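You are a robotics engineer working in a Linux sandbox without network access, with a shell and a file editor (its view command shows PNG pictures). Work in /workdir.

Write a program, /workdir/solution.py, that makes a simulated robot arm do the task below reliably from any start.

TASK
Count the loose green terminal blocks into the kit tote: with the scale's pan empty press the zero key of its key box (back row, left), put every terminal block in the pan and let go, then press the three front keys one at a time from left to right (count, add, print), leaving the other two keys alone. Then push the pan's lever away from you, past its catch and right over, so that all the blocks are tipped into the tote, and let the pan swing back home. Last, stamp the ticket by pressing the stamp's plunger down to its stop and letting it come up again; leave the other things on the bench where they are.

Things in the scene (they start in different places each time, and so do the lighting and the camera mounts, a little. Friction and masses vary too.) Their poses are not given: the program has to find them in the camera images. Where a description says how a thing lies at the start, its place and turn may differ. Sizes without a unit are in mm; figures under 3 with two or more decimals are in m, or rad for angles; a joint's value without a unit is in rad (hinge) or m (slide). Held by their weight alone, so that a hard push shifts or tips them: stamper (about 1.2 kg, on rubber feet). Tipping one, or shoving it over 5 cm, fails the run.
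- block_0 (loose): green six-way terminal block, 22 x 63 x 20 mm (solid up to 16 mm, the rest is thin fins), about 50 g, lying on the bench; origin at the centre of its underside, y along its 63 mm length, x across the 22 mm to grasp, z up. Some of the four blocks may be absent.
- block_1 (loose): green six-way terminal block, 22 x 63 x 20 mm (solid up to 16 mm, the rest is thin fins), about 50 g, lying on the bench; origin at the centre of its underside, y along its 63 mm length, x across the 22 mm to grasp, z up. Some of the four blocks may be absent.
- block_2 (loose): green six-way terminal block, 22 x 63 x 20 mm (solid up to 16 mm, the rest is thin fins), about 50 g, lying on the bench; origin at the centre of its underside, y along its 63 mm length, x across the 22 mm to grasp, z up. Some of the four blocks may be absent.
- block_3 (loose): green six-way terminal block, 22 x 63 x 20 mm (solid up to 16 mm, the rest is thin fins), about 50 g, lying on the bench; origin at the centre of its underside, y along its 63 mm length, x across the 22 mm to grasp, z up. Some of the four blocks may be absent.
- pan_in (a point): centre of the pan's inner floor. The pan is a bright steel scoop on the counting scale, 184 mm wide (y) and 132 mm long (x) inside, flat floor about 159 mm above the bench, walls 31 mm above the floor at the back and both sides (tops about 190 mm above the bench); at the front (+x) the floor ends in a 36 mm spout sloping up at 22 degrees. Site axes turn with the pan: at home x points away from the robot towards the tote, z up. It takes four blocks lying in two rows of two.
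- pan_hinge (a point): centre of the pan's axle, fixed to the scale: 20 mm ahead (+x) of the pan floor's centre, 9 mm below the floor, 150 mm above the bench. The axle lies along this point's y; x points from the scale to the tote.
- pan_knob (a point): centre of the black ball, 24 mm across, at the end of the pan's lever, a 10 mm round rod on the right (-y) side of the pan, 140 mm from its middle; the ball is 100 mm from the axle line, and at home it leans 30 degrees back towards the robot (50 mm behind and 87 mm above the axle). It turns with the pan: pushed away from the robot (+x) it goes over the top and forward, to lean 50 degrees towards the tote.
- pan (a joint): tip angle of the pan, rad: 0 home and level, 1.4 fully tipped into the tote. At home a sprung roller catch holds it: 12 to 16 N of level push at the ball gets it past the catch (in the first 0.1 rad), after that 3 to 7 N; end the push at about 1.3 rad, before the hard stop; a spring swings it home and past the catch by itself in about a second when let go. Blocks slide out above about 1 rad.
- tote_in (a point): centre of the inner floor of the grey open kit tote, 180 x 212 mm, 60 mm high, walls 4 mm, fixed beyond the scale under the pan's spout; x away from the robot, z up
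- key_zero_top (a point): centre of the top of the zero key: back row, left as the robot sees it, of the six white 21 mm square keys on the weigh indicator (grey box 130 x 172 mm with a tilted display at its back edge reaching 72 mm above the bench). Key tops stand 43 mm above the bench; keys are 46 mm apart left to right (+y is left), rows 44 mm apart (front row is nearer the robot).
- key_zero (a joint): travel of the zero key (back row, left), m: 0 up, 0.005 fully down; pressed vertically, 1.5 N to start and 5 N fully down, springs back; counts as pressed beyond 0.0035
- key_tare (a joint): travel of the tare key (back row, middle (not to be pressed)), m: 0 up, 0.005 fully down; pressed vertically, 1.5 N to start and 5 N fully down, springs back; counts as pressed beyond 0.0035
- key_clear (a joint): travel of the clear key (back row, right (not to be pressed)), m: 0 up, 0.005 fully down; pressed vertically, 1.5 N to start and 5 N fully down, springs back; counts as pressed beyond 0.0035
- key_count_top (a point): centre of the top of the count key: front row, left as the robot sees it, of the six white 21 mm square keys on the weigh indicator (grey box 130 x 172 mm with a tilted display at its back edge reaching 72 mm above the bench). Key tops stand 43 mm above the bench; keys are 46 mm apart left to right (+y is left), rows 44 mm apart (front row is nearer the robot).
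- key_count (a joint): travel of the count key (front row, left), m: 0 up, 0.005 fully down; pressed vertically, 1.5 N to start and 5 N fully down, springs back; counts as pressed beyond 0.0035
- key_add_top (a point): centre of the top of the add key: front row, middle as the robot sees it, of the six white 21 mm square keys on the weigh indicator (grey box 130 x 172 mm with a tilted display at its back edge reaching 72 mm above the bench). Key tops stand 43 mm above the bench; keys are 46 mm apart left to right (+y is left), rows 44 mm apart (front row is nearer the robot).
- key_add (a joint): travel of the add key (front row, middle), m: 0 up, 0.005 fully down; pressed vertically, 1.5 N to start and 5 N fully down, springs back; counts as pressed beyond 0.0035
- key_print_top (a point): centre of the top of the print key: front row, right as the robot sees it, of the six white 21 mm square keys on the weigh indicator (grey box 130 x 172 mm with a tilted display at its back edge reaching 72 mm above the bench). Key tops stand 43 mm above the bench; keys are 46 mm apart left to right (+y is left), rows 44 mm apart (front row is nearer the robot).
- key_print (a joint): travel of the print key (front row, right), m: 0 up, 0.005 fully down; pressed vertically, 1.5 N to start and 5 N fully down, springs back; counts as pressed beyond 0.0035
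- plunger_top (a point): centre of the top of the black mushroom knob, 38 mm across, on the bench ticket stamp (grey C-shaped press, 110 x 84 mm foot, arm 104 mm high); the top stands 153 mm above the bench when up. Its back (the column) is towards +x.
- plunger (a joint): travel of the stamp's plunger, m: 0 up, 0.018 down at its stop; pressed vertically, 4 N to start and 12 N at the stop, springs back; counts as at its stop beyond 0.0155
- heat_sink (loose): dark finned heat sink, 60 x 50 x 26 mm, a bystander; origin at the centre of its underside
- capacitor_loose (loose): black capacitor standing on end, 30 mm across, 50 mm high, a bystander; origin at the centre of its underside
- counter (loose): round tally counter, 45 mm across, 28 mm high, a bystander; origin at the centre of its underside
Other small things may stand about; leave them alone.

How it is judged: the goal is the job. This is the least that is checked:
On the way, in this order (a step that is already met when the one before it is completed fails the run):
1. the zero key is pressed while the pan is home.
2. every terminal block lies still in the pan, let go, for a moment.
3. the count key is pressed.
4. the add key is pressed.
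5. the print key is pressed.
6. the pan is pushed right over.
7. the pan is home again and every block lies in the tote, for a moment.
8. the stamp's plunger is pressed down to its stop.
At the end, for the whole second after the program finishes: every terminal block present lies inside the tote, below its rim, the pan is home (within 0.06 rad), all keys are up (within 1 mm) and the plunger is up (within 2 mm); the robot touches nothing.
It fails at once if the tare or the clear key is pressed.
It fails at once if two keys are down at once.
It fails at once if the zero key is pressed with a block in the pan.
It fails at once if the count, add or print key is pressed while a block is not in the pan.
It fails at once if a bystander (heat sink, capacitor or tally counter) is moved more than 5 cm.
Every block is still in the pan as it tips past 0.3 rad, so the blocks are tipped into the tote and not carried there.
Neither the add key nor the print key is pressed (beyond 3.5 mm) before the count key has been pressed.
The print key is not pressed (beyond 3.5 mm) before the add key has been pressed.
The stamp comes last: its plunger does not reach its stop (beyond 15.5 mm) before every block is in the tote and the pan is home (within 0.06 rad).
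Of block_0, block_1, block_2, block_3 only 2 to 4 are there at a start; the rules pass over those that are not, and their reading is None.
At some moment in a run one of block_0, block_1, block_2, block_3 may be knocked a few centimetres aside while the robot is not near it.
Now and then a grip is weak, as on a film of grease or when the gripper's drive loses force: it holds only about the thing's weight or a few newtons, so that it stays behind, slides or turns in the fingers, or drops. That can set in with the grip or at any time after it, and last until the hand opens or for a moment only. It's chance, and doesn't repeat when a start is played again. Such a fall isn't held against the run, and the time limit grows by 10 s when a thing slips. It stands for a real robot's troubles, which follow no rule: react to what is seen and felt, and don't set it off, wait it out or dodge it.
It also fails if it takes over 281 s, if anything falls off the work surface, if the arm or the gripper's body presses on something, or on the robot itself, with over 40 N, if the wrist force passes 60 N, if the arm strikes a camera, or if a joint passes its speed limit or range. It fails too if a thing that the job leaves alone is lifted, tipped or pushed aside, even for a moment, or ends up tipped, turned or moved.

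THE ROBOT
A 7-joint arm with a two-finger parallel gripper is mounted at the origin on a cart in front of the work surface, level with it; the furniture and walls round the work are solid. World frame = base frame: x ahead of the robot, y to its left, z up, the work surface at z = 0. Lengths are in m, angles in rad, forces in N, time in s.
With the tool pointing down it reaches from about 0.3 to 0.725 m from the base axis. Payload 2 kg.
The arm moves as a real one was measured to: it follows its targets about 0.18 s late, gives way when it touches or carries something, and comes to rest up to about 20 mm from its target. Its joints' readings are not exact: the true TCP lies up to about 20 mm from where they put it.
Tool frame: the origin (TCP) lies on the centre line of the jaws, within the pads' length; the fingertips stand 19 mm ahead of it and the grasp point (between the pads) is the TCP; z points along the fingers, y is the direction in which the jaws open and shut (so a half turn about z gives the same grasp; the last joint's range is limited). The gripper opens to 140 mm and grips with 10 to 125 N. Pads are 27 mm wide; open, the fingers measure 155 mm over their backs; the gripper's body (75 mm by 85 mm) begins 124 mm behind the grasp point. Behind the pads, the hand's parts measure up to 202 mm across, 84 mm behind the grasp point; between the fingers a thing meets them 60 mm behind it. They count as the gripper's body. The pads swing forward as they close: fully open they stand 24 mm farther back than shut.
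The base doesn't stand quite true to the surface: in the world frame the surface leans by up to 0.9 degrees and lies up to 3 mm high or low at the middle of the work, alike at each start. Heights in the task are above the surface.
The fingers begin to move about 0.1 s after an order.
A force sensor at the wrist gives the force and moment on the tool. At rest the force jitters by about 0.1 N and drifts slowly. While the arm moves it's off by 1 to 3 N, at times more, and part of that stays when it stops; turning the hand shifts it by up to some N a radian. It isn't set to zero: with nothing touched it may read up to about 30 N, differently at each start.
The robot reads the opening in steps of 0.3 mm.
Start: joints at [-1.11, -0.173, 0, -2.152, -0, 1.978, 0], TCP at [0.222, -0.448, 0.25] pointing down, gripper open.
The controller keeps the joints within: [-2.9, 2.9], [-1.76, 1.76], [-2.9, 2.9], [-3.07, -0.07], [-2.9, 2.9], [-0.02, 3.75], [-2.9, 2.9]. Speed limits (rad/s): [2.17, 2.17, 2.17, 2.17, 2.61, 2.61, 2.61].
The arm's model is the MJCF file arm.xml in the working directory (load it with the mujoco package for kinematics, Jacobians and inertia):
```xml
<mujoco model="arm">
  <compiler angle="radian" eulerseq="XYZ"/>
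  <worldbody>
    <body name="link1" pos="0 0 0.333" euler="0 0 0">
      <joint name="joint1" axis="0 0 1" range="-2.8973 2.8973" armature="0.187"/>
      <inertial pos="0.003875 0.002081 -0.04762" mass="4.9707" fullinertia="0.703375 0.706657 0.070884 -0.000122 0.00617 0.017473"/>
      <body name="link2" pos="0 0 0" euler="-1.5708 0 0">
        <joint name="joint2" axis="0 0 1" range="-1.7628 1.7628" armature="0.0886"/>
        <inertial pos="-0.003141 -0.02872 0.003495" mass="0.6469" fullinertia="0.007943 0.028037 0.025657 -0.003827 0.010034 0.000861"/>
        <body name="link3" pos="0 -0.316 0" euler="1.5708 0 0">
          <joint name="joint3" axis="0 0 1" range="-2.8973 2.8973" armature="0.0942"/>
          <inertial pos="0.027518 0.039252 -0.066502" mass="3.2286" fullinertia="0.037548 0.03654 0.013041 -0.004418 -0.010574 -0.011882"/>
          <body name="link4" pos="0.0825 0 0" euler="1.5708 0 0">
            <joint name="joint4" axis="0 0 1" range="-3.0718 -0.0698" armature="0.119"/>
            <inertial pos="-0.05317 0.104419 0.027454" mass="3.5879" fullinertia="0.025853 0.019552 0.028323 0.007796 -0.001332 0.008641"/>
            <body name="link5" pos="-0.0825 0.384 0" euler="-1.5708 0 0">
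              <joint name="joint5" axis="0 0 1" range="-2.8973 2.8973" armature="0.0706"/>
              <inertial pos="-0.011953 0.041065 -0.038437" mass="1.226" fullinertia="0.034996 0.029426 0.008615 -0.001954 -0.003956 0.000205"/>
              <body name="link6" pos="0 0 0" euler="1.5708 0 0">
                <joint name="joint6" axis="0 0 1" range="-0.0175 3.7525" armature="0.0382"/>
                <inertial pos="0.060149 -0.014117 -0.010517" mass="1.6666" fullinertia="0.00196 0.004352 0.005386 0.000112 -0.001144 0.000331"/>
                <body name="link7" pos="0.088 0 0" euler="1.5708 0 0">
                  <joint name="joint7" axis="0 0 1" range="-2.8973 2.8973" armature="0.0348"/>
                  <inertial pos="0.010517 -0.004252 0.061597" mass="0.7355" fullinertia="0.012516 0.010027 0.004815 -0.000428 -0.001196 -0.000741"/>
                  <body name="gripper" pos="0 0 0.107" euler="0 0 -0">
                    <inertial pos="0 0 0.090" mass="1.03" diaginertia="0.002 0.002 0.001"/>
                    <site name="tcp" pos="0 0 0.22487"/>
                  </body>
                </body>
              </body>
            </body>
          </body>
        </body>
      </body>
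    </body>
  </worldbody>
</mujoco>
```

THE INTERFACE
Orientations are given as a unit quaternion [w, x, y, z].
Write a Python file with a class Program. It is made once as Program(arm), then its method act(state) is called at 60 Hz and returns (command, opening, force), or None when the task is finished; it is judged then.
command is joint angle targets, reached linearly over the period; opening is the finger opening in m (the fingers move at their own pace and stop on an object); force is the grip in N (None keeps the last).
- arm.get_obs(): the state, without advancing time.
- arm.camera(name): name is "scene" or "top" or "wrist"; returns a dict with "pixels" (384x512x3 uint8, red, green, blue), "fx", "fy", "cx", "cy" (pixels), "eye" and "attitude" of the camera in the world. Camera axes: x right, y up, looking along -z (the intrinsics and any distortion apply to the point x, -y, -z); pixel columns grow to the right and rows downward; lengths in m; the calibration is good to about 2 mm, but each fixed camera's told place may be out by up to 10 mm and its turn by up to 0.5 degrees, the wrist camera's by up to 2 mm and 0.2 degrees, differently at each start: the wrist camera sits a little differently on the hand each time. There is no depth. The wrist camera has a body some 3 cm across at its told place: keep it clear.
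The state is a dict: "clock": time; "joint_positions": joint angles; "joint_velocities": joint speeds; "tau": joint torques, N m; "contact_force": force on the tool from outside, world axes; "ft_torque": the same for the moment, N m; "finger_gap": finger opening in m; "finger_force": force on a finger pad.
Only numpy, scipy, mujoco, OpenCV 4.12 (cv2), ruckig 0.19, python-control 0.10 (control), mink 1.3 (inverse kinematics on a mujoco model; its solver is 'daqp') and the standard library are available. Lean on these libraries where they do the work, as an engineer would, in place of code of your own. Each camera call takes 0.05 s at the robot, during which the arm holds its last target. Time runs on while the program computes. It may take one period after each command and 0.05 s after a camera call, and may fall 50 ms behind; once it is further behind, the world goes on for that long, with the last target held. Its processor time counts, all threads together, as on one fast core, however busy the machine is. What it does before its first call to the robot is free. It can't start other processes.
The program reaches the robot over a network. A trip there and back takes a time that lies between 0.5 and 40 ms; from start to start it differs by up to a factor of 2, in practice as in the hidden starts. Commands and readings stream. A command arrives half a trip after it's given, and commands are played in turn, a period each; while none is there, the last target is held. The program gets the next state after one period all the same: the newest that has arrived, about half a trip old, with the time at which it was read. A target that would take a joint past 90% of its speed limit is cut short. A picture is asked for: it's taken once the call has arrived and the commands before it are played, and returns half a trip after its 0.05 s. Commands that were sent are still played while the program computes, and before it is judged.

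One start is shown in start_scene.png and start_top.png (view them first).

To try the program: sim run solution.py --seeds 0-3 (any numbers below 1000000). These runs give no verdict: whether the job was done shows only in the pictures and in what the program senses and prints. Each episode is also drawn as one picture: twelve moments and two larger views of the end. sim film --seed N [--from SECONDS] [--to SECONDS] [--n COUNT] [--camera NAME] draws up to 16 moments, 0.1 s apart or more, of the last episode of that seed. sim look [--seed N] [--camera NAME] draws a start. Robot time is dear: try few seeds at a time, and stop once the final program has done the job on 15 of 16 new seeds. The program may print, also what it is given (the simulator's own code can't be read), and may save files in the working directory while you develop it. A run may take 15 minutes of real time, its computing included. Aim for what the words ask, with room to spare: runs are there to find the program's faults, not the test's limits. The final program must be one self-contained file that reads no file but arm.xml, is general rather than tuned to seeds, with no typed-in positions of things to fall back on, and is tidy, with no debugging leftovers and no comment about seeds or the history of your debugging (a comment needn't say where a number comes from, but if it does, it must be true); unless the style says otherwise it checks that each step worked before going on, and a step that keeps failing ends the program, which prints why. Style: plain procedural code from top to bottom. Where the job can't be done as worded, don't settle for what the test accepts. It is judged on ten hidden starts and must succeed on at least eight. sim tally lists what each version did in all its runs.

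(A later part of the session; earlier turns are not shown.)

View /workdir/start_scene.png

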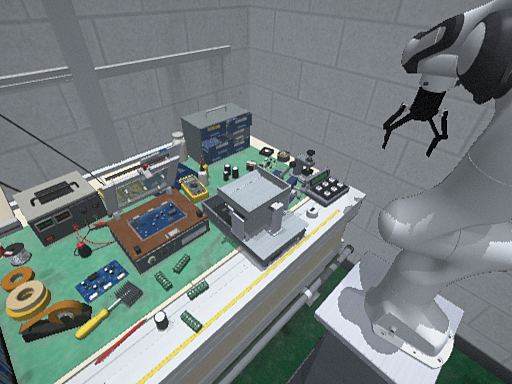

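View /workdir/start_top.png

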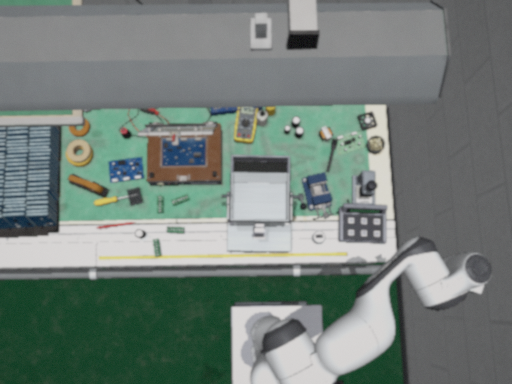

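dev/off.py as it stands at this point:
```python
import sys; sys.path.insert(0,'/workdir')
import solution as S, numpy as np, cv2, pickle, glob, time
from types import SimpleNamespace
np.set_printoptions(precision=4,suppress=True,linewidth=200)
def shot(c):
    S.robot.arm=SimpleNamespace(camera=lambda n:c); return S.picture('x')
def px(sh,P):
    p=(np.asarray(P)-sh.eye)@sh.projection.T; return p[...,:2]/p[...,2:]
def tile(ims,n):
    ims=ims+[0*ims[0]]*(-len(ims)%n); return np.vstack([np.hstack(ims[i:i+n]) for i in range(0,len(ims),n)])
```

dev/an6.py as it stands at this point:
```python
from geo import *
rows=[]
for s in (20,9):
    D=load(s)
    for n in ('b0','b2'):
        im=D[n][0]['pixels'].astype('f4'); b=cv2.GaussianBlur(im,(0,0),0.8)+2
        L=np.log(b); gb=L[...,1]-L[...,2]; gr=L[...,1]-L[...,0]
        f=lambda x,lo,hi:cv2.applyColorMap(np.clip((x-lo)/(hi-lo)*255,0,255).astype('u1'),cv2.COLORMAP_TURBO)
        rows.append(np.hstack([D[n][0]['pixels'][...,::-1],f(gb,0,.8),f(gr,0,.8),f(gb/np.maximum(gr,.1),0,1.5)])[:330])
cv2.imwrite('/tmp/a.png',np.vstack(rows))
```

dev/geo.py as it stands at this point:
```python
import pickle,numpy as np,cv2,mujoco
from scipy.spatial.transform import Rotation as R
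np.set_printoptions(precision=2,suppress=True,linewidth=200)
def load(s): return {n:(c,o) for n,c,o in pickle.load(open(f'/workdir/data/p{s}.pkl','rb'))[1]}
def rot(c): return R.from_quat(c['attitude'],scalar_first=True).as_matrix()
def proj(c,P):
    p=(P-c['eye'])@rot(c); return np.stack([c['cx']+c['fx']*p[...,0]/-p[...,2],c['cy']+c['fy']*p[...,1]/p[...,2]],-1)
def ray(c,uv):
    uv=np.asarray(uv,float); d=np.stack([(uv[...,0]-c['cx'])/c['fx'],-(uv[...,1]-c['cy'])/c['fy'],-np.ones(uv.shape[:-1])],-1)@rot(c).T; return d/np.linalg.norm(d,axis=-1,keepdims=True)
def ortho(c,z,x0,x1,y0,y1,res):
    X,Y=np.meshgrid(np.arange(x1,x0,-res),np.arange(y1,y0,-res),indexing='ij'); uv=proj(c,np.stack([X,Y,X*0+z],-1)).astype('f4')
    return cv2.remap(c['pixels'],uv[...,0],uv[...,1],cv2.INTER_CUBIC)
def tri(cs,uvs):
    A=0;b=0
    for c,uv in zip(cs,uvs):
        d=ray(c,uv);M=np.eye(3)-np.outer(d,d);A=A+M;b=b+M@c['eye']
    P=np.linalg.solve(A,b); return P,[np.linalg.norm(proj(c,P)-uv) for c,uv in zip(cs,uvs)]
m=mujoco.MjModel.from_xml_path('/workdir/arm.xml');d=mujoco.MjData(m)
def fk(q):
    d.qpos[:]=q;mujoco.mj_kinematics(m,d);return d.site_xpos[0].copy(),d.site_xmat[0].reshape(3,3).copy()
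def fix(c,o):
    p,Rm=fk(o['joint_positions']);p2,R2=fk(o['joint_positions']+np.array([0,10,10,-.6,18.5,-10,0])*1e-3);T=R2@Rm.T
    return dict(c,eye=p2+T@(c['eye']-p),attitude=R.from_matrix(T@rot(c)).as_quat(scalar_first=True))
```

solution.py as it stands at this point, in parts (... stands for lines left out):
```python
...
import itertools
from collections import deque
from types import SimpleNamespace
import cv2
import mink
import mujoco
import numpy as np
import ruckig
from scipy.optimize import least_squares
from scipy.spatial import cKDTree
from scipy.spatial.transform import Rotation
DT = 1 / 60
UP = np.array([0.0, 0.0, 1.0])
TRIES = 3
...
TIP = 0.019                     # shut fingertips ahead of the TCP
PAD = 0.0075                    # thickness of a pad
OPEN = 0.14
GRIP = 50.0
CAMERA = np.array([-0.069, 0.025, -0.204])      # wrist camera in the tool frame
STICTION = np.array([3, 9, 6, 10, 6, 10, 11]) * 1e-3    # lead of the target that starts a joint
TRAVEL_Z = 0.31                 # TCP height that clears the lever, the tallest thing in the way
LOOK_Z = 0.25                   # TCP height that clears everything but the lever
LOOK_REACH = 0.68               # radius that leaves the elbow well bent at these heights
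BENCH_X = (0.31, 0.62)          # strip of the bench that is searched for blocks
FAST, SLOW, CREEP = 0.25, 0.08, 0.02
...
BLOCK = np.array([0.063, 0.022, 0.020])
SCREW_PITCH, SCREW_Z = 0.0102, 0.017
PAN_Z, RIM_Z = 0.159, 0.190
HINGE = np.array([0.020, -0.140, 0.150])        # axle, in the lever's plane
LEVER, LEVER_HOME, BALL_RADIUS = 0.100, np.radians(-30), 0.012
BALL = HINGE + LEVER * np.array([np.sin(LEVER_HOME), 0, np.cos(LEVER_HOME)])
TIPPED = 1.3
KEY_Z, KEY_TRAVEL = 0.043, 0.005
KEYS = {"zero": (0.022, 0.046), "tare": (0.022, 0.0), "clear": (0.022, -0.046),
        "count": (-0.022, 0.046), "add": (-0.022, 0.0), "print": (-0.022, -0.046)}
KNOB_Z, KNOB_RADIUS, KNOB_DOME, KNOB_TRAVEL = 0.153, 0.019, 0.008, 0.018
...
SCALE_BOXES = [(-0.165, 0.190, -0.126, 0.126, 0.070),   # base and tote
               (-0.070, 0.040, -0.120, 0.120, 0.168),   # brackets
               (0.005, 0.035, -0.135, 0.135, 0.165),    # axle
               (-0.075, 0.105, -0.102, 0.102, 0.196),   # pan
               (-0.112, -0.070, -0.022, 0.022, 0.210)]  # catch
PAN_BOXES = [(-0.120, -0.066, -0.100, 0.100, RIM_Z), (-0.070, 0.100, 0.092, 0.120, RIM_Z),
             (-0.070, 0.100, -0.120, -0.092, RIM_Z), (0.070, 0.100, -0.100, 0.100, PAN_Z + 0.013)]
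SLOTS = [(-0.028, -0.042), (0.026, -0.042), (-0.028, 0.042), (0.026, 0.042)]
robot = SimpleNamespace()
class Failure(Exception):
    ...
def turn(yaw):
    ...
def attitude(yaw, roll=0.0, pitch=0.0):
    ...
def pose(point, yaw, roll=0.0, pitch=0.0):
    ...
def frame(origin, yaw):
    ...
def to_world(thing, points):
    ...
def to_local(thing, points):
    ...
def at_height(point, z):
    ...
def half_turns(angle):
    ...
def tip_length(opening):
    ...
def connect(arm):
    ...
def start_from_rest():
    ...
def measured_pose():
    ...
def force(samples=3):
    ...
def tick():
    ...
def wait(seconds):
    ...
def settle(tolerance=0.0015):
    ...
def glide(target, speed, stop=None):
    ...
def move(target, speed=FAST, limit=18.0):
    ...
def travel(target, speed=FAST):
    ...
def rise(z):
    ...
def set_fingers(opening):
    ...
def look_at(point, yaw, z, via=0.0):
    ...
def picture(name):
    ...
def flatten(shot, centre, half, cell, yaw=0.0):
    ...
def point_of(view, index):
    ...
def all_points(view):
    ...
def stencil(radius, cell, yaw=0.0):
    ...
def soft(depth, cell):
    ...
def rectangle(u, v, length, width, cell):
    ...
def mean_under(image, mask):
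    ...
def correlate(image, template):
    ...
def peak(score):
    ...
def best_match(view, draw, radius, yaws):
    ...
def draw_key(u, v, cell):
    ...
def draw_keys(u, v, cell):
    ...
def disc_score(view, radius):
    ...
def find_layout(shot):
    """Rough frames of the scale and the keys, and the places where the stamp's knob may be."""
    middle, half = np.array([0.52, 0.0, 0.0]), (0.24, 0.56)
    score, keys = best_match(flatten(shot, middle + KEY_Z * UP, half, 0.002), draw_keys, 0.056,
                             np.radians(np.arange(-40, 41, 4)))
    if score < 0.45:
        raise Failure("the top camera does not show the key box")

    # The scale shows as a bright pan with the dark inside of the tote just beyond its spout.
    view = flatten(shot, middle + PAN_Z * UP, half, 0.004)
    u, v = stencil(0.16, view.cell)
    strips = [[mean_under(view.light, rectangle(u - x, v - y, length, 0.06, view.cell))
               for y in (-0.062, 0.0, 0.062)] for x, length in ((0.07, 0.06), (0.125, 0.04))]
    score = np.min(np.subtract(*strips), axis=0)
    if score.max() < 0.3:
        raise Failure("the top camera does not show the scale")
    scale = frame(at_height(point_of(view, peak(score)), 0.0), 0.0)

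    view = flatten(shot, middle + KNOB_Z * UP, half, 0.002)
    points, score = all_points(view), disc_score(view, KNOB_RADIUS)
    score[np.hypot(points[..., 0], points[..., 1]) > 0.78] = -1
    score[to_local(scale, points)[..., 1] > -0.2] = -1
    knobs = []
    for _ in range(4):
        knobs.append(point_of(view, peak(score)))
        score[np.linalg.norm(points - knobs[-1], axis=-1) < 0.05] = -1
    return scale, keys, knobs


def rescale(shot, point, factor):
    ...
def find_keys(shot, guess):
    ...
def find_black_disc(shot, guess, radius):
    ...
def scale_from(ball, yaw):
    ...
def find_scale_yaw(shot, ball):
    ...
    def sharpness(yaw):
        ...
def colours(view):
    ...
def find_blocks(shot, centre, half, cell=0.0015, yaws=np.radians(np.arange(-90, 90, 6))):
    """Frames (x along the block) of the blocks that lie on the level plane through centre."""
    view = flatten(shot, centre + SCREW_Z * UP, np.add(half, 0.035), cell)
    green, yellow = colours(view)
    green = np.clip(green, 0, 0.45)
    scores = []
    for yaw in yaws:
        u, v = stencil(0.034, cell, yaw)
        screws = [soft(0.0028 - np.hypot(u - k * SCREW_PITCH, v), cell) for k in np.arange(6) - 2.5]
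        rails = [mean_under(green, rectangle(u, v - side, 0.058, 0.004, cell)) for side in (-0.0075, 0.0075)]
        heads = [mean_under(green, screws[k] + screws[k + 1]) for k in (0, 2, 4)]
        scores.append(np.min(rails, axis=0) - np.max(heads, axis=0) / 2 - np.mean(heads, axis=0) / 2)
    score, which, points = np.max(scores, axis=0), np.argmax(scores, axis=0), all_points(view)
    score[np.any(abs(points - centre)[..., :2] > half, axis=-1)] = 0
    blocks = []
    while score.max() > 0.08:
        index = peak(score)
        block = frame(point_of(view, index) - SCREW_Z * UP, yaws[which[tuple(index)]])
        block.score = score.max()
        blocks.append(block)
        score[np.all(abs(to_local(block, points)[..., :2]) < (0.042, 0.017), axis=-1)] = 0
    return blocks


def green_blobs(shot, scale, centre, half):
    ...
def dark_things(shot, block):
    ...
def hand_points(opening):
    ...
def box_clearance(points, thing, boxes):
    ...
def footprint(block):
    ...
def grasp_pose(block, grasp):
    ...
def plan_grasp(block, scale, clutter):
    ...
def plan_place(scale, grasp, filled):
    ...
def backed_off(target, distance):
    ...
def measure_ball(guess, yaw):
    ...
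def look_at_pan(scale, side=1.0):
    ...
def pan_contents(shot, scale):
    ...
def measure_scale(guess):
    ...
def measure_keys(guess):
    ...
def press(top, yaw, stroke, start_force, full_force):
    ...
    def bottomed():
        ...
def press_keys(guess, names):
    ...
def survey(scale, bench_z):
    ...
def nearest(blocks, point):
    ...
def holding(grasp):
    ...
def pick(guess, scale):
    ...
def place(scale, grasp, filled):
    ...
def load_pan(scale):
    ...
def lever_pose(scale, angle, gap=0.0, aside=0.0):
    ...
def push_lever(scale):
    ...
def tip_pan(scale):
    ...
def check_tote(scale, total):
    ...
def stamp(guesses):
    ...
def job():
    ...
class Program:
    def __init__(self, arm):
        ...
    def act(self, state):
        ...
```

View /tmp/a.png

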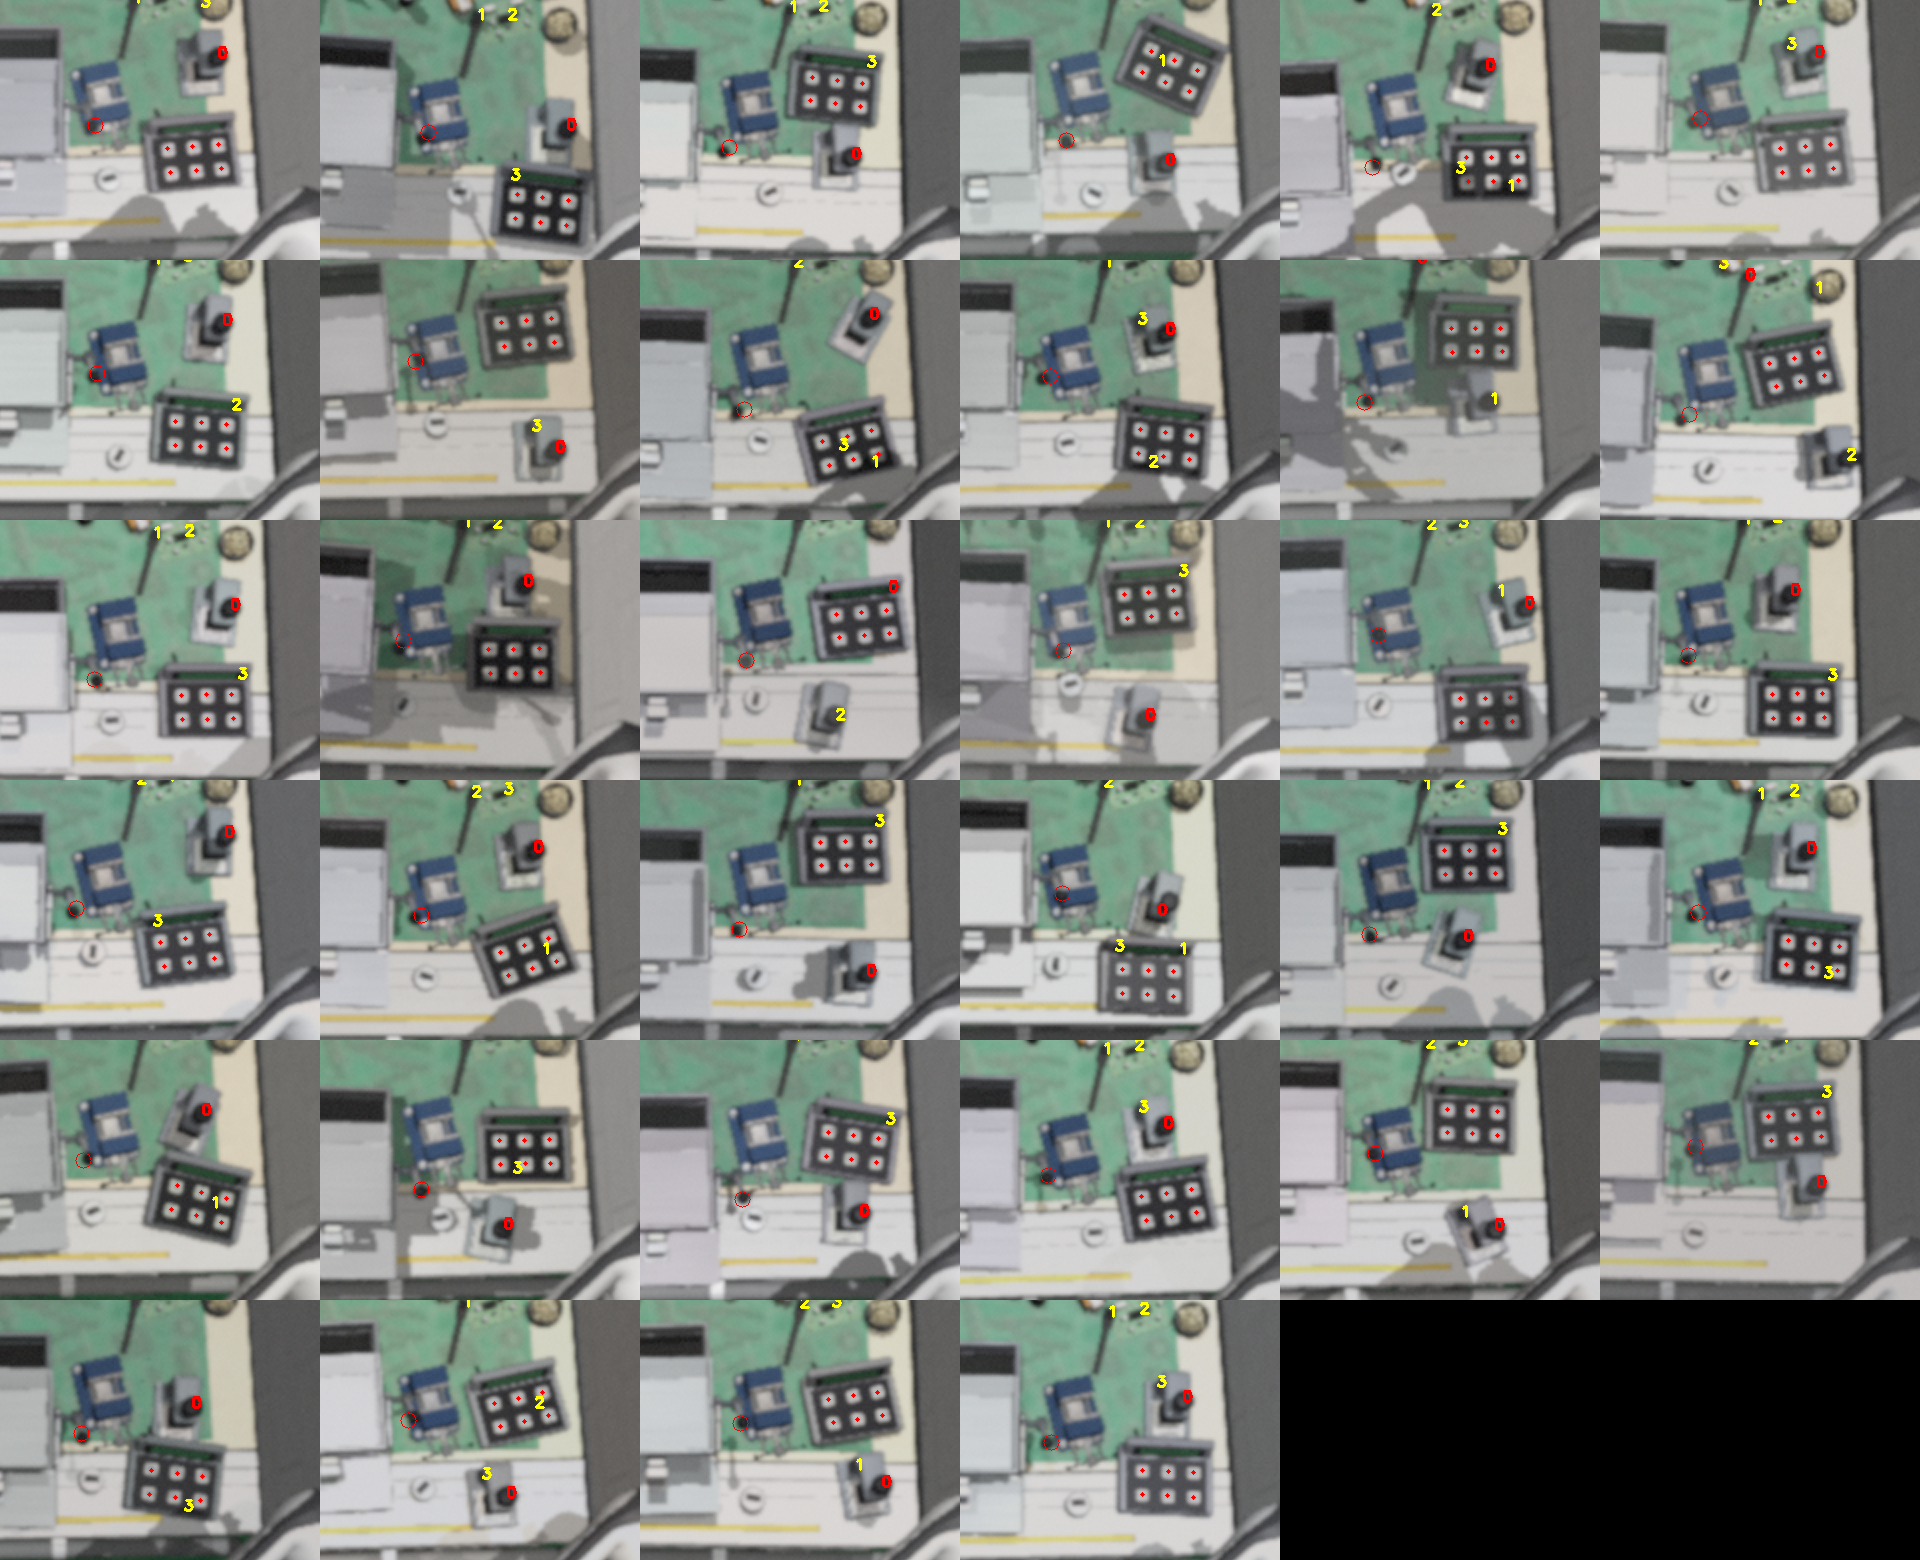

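```bash
cd /workdir && python - <<'E'
s=open('solution.py').read()
s=s.replace("""> 0.78] = -1
""","""> 0.76] = -1
    score[np.all(abs(to_local(keys, points)[..., :2]) < (0.065, 0.086), axis=-1)] = -1
""")
open('solution.py','w').write(s)
E
cat > dev/t_w.py <<'E'
from off import *
from geo import load
ims=[]
for s in (20,9):
    D=load(s); sh={n:shot(D[n][0]) for n in D}
    sc,k,kn=S.find_layout(sh['top']); print(sc,k,kn)
    print('keys',S.find_keys(sh['r2'],k))
    for n in ('p0','p1'):
        b=S.find_black_disc(sh[n],S.to_world(sc,S.BALL),S.BALL_RADIUS); print('ball',n,b)
    if b is not None:
        for n in ('p1','p2'): print('yaw',np.degrees(S.find_scale_yaw(sh[n],b)))
    for n in ('r0','r1','r2'): print('knob',[S.find_black_disc(sh[n],g,S.KNOB_RADIUS) for g in kn])
    for n in ('b0','b1','b2'):
        t=time.time();B=S.find_blocks(sh[n],np.array([.465,.36,0.005]),(.155,.21)); print(n,time.time()-t,[(b.origin,round(b.yaw,2),round(float(b.score),2)) for b in B])
        a=D[n][0]['pixels'][...,::-1].copy()
        for b in B:
            dk=S.dark_things(sh[n],b)
            for p in px(sh[n],np.r_[S.footprint(b)+[0,0,.017],dk[::7]]).round().astype(int): cv2.circle(a,tuple(p),0,(0,0,255))
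            if n=='b0':
                t=time.time();g=S.plan_grasp(b,S.scale_from(S.find_black_disc(sh['p1'],S.to_world(sc,S.BALL),S.BALL_RADIUS),0),np.concatenate([S.footprint(o) for o in B if o is not b]+[dk]));print(time.time()-t,g)
                print(S.plan_place(sc,g,[]))
        ims.append(a)
cv2.imwrite('/tmp/a.png',tile(ims,3))
E
python dev/t_w.py
```

View /tmp/a.png

```text
namespace(origin=array([0.47, 0.04, 0.  ]), yaw=0.0) namespace(origin=array([ 0.58, -0.34,  0.04]), yaw=np.float64(0.0)) [array([ 0.7 , -0.22,  0.15]), array([ 0.45, -0.33,  0.15]), array([ 0.71, -0.27,  0.15]), array([ 0.74, -0.17,  0.15])]
keys namespace(origin=array([ 0.59, -0.34,  0.06]), yaw=np.float64(-0.051011164019053534))
ball p0 [ 0.44 -0.1   0.26]
ball p1 None
knob [None, None, None, None]
knob [None, array([ 0.45, -0.33,  0.14]), None, None]
knob [None, array([ 0.46, -0.33,  0.15]), None, None]
b0 1.3112711906433105 [(array([0.53, 0.39, 0.01]), np.float64(1.36), 0.38), (array([0.41, 0.35, 0.01]), np.float64(0.31), 0.35), (array([0.38, 0.26, 0.01]), np.float64(-0.31), 0.32), (array([0.42, 0.19, 0.01]), np.float64(-0.21), 0.29), (array([0.45, 0.36, 0.01]), np.float64(0.31), 0.12), (array([0.62, 0.25, 0.01]), np.float64(-1.36), 0.09)]
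Traceback (most recent call last):
  File "/workdir/dev/t_w.py", line 20, in <module>
    t=time.time();g=S.plan_grasp(b,S.scale_from(S.find_black_disc(sh['p1'],S.to_world(sc,S.BALL),S.BALL_RADIUS),0),np.concatenate([S.footprint(o) for o in B if o is not b]+[dk]));print(time.time()-t,g)
                                   ~~~~~~~~~~~~^^^^^^^^^^^^^^^^^^^^^^^^^^^^^^^^^^^^^^^^^^^^^^^^^^^^^^^^^^^^^^^^^^^
  File "/workdir/solution.py", line 408, in scale_from
    return frame(ball - turn(yaw) @ BALL, yaw)
                 ~~~~~^~~~~~~~~~~~~~~~~~
TypeError: unsupported operand type(s) for -: 'NoneType' and 'float'
```

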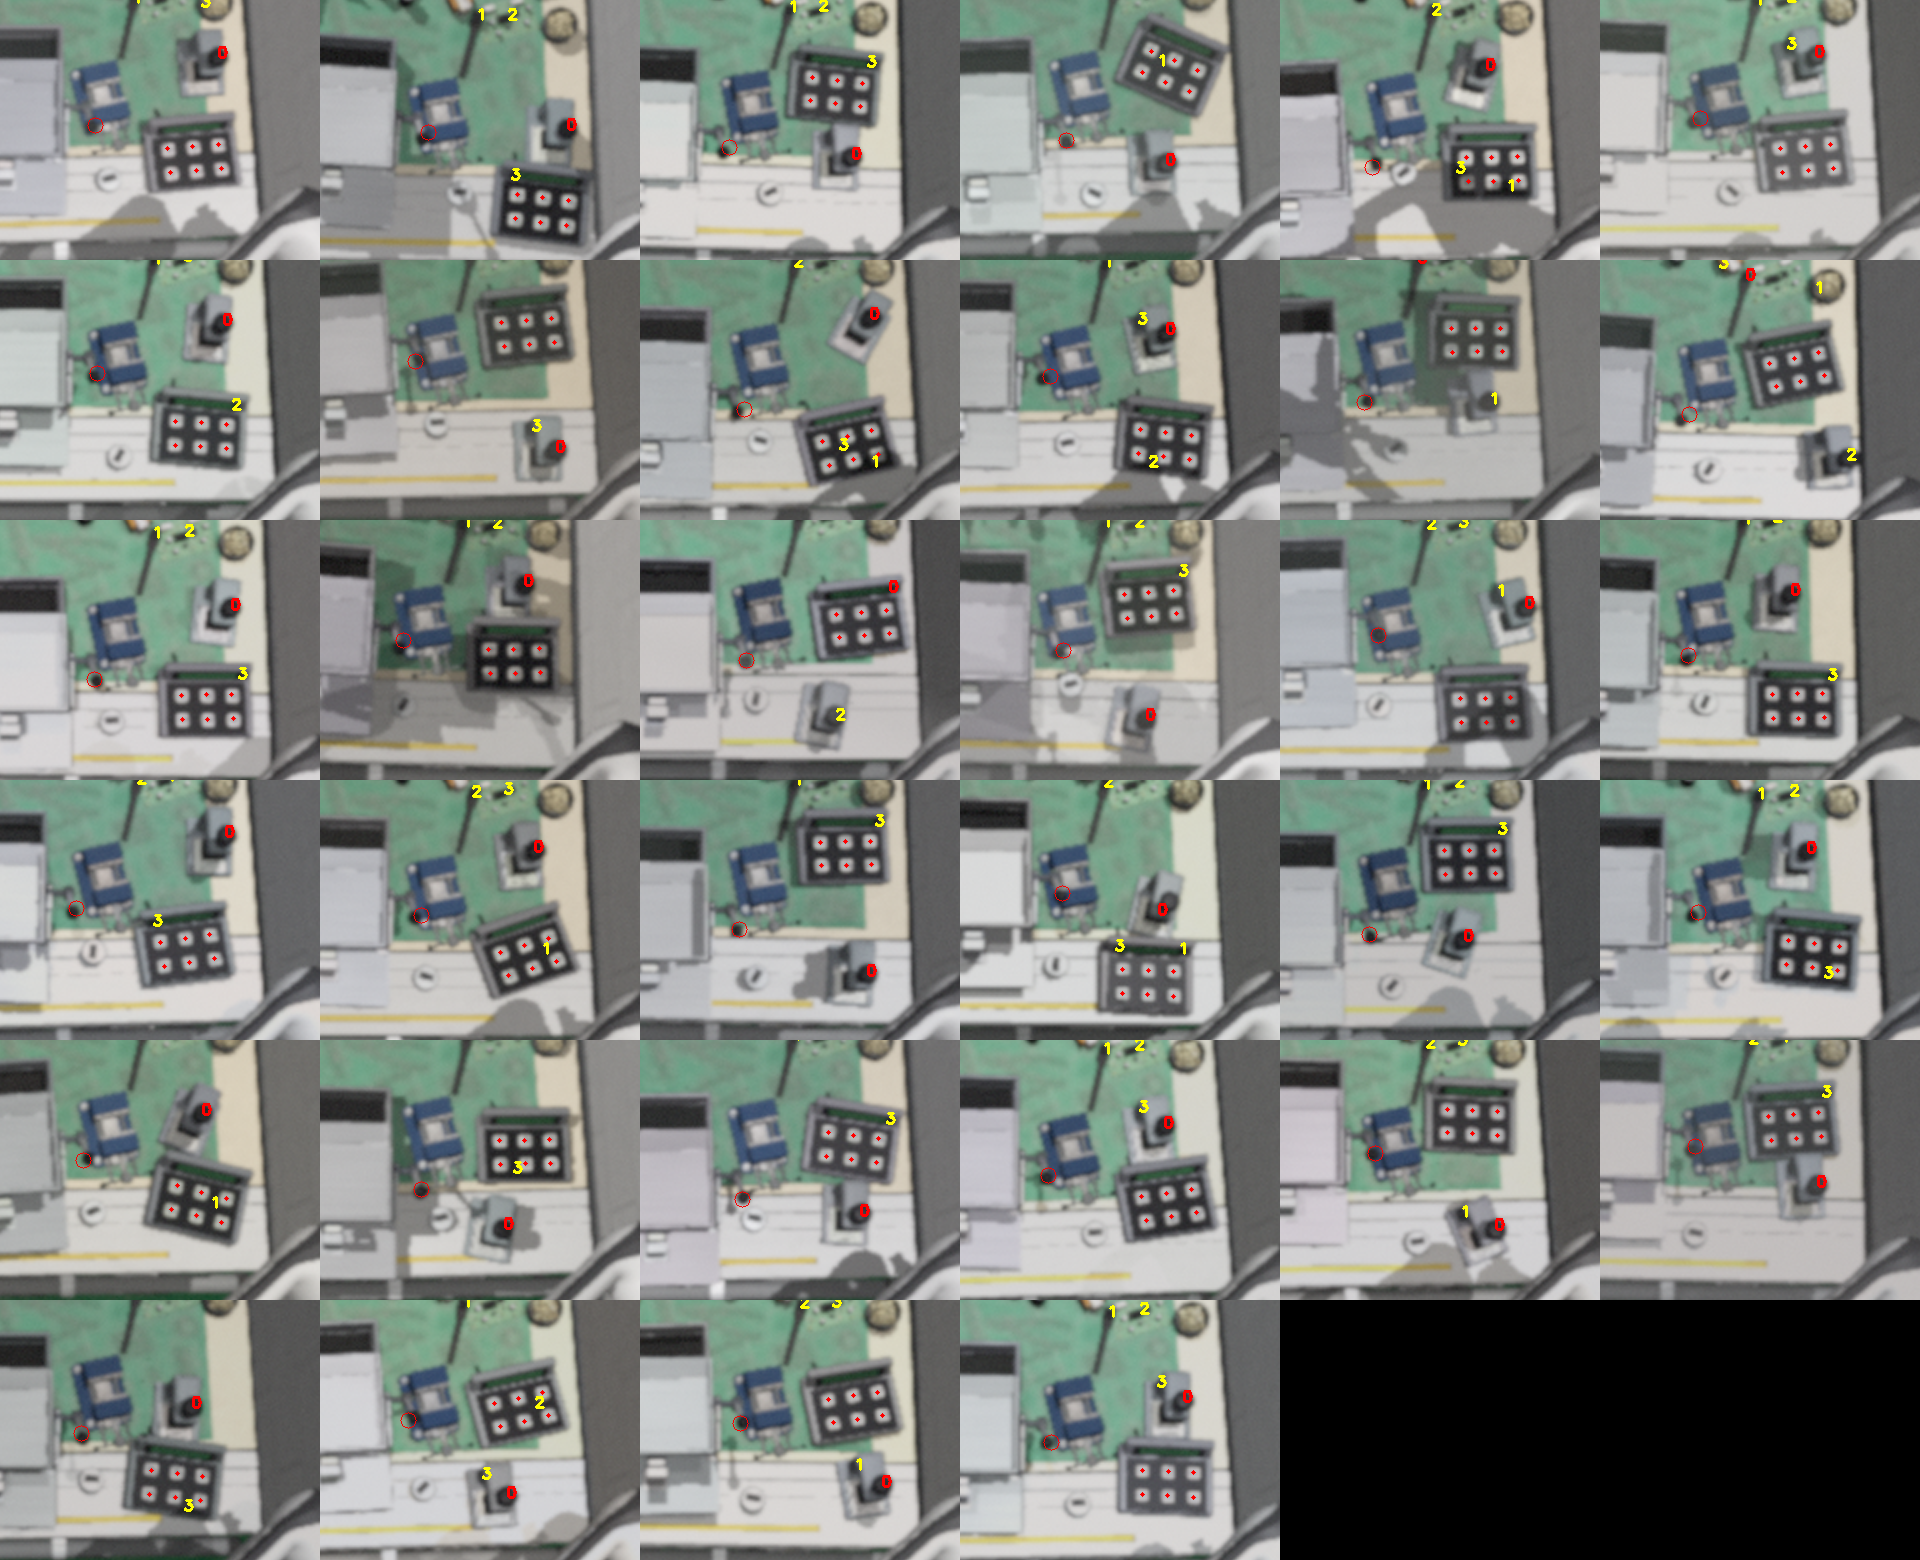

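```bash
cd /workdir && sed -i 's/while score.max() > 0.08:/while score.max() > 0.17:/' solution.py && sed -i 's/^np.set_printoptions(precision=2/np.set_printoptions(precision=4/' dev/geo.py && cat > dev/rec_tail.py <<'E'


# ---- development recorder
import pickle as _pickle, time as _time, traceback as _tb, builtins as _b, sys as _sys
np.set_printoptions(precision=4, suppress=True, linewidth=220)
_log, _pics, _picture, _Program = [], [], picture, Program
_name = f"data/run_{int(_time.time()*1000)}_{np.random.randint(1000)}"
def print(*a): _b.print(f"[{robot.state['clock']:6.1f}]", *a)
def picture(name):
    s = _picture(name); f = _sys._getframe(1); names = []
    while f and len(names) < 3: names.append(f.f_code.co_name); f = f.f_back
    item = (robot.state['clock'], names, (s.pixels * 2).astype(np.uint16), s.eye, s.projection, robot.pose.copy())
    with open(_name + '.pics', 'ab') as o: _pickle.dump(item, o)
    return s
class Program(_Program):
    def act(self, state):
        try: r = super().act(state)
        except Exception: _b.print(_tb.format_exc()); r = None
        if not _log: _b.print(_name)
        _log.append(np.r_[state['clock'], robot.pose, measured_pose(), state['contact_force'], state['finger_gap'], state['joint_positions'], robot.trim, state['finger_force']])
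        if r is None or len(_log) % 120 == 0: np.save(_name + '.npy', np.array(_log))
        return _fault(r, state) if r is not None else r
def _fault(r, state): return r
E
cat > dev/go.sh <<'E'
#!/bin/bash
cd /workdir; cat solution.py dev/rec_tail.py $2 > dev/rec.py; sim run dev/rec.py --seeds $1
E
chmod +x dev/go.sh; time dev/go.sh 0
```

```text
seed 0: ran (224.67 s, 14.14 s of it while the program computed)
  peaks (forces smoothed over 0.04 s; joint_speed as a share of its limit): {'wrist_N': 11.97, 'joint_speed': 0.79}
  printed:
    data/run_1799224001906_135
    [   5.8] namespace(origin=array([0.4919, 0.0311, 0.0049]), yaw=np.float64(0.0)) namespace(origin=array([ 0.606, -0.324,  0.043]), yaw=np.float64(-0.13962634015954636)) [array([ 0.42 , -0.318,  0.153]), array([ 0.704, -0.208,  0.153]), array([ 0.708, -0.264,  0.153]), array([ 0.532, -0.352,  0.153])]
    [  15.5] zero key: went 4.6 mm, ended 7.7 mm below its top
    [  22.6] 4 blocks on the bench [namespace(origin=array([0.447 , 0.4381, 0.0049]), yaw=np.float64(1.1519173063162575), score=np.float32(0.3542006)), namespace(origin=array([0.384 , 0.3151, 0.0049]), yaw=np.float64(-1.361356816555577), score=np.float32(0.35410258)), namespace(origin=array([0.5715, 0.5251, 0.0049]), yaw=np.float64(-1.361356816555577), score=np.float32(0.33725855)), namespace(origin=array([0.6135, 0.2296, 0.0049]), yaw=np.float64(-1.5707963267948966), score=np.float32(0.17142878))]
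    [  24.6] grasp namespace(origin=array([0.447 , 0.4426, 0.0049]), yaw=np.float64(1.1519173063162575), score=np.float32(0.36352924)) namespace(quarter=0, heading=np.float64(1.1519173063162578), width=np.float64(0.022), opening=np.float64(0.044), offset=0, shift=0, roll=0, pitch=0, clearance=0.009, merit=0.009)
    [  28.6] close namespace(origin=array([0.4416, 0.448 , 0.0049]), yaw=np.float64(1.0995574287564276), score=np.float32(0.3980102))
    [  31.6] bench 0.010053082563731736
    [  32.6] gap 0.01925
    [  40.3] placed 0.00561387481163822 0.01925
    [  43.8] pan [1570] 1
    [  46.1] grasp namespace(origin=array([0.3825, 0.3196, 0.0049]), yaw=np.float64(-1.361356816555577), score=np.float32(0.37047237)) namespace(quarter=0, heading=np.float64(1.7802358370342164), width=np.float64(0.022), opening=np.float64(0.044), offset=0, shift=0, roll=0, pitch=0, clearance=0.009, merit=0.009)
    [  50.5] close namespace(origin=array([0.3765, 0.3256, 0.0049]), yaw=np.float64(-1.413716694115407), score=np.float32(0.3963766))
    [  54.5] bench 0.007526651961298911
    [  55.4] gap 0.01925
    [  62.9] placed 0.005601695660572892 0.01925
    [  66.4] pan [1549, 1446] 2
    [  68.8] grasp namespace(origin=array([0.573 , 0.5326, 0.0049]), yaw=np.float64(-1.361356816555577), score=np.float32(0.34636435)) namespace(quarter=0, heading=np.float64(1.7802358370342164), width=np.float64(0.022), opening=np.float64(0.044), offset=0, shift=0, roll=0, pitch=0, clearance=0.009, merit=0.009)
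    [  73.4] close namespace(origin=array([0.5652, 0.544 , 0.0049]), yaw=np.float64(-1.361356816555577), score=np.float32(0.33743837))
    [  77.0] bench 0.013701933336091862
    [  78.0] gap 0.0
    [  80.6] the block did not come up with the hand
    [  89.2] grasp namespace(origin=array([0.5715, 0.5341, 0.0075]), yaw=np.float64(-1.361356816555577), score=np.float32(0.34527662)) namespace(quarter=0, heading=np.float64(1.7802358370342164), width=np.float64(0.022), opening=np.float64(0.044), offset=0, shift=0, roll=0, pitch=0, clearance=0.009, merit=0.009)
    [  94.3] close namespace(origin=array([0.5655, 0.5437, 0.0075]), yaw=np.float64(-1.361356816555577), score=np.float32(0.3373))
    [  98.0] bench 0.013690255794787318
    [  99.0] gap 0.0
    [ 101.6] the block did not come up with the hand
    [ 109.1] grasp namespace(origin=array([0.5715, 0.5356, 0.0075]), yaw=np.float64(-1.361356816555577), score=np.float32(0.34913534)) namespace(quarter=0, heading=np.float64(1.7802358370342164), width=np.float64(0.022), opening=np.float64(0.044), offset=0, shift=0, roll=0, pitch=0, clearance=0.009, merit=0.009)
    [ 114.2] close namespace(origin=array([0.5649, 0.5458, 0.0075]), yaw=np.float64(-1.361356816555577), score=np.float32(0.33657572))
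    [ 117.9] bench 0.013683680475114687
    [ 118.9] gap 0.0
    [ 121.5] the block did not come up with the hand
    [ 132.7] grasp namespace(origin=array([0.57  , 0.5356, 0.0075]), yaw=np.float64(-1.361356816555577), score=np.float32(0.33881262)) namespace(quarter=0, heading=np.float64(1.7802358370342164), width=np.float64(0.022), opening=np.float64(0.044), offset=0, shift=0, roll=0, pitch=0, clearance=0.009, merit=0.009)
    [ 137.7] close namespace(origin=array([0.5652, 0.5446, 0.0075]), yaw=np.float64(-1.361356816555577), score=np.float32(0.33687901))
    [ 141.5] bench 0.013662099020558746
    [ 142.6] gap 0.0
    [ 145.2] the block did not come up with the hand
    [ 156.3] grasp namespace(origin=array([0.5685, 0.5416, 0.0075]), yaw=np.float64(-1.361356816555577), score=np.float32(0.33990487)) namespace(quarter=0, heading=np.float64(1.7802358370342164), width=np.float64(0.022), opening=np.float64(0.044), offset=0, shift=0, roll=0, pitch=0, clearance=0.009, merit=0.009)
    [ 160.8] close namespace(origin=array([0.5655, 0.5446, 0.0075]), yaw=np.float64(-1.361356816555577), score=np.float32(0.33668825))
    [ 164.8] bench 0.013680802577990828
    [ 165.8] gap 0.0
    [ 168.5] the block did not come up with the hand
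    [ 179.7] grasp namespace(origin=array([0.57  , 0.5356, 0.0075]), yaw=np.float64(-1.361356816555577), score=np.float32(0.34034944)) namespace(quarter=0, heading=np.float64(1.7802358370342164), width=np.float64(0.022), opening=np.float64(0.044), offset=0, shift=0, roll=0, pitch=0, clearance=0.009, merit=0.009)
    [ 184.8] close namespace(origin=array([0.5652, 0.5452, 0.0075]), yaw=np.float64(-1.361356816555577), score=np.float32(0.336891))
    [ 188.2] bench 0.013653707338420654
    [ 189.2] gap 0.0
    [ 191.9] the block did not come up with the hand
    [ 202.8] grasp namespace(origin=array([0.57  , 0.5356, 0.0075]), yaw=np.float64(-1.361356816555577), score=np.float32(0.3395314)) namespace(quarter=0, heading=np.float64(1.7802358370342164), width=np.float64(0.022), opening=np.float64(0.044), offset=0, shift=0, roll=0, pitch=0, clearance=0.009, merit=0.009)
    [ 207.3] close namespace(origin=array([0.5652, 0.5452, 0.0075]), yaw=np.float64(-1.361356816555577), score=np.float32(0.3369293))
    [ 210.8] bench 0.013641675085197966
    [ 211.8] gap 0.0
    [ 214.4] the block did not come up with the hand
    [ 222.5] stopped: only 2 of 5 blocks could be put in the pan
seed 0 drawn, picture: /workdir/pics/film_6_0.png
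1 run

real	9m17.434s
user	0m0.045s
sys	0m0.025s
```

```bash
cd /workdir && cat >> dev/off.py <<'E'
def pics(name):
    out=[]
    with open(name+'.pics','rb') as f:
        while True:
            try: t,names,p,eye,proj,pose=pickle.load(f)
            except EOFError: return out
            out.append(SimpleNamespace(t=t,names=names,pixels=p.astype('f4')/2,eye=eye,projection=proj,pose=pose))
def runs(): return sorted(f[:-5] for f in glob.glob('/workdir/data/run_*.pics'))
def bgr(p,label=''):
    a=np.ascontiguousarray(p.pixels[...,::-1].astype('u1')); cv2.putText(a,f'{p.t:.0f} {label or p.names[1]}',(5,375),0,.6,(0,255,255),1); return a
E
cat > dev/show.py <<'E'
from off import *
P=pics(runs()[int(sys.argv[1])]); a=int(sys.argv[2]) if len(sys.argv)>2 else 1; n=int(sys.argv[3]) if len(sys.argv)>3 else 16
print(len(P)); cv2.imwrite('/tmp/a.png',tile([bgr(p) for p in P[a:a+n]],4))
E
python dev/show.py -1 1 16
```

View /tmp/a.png

```text
40
```

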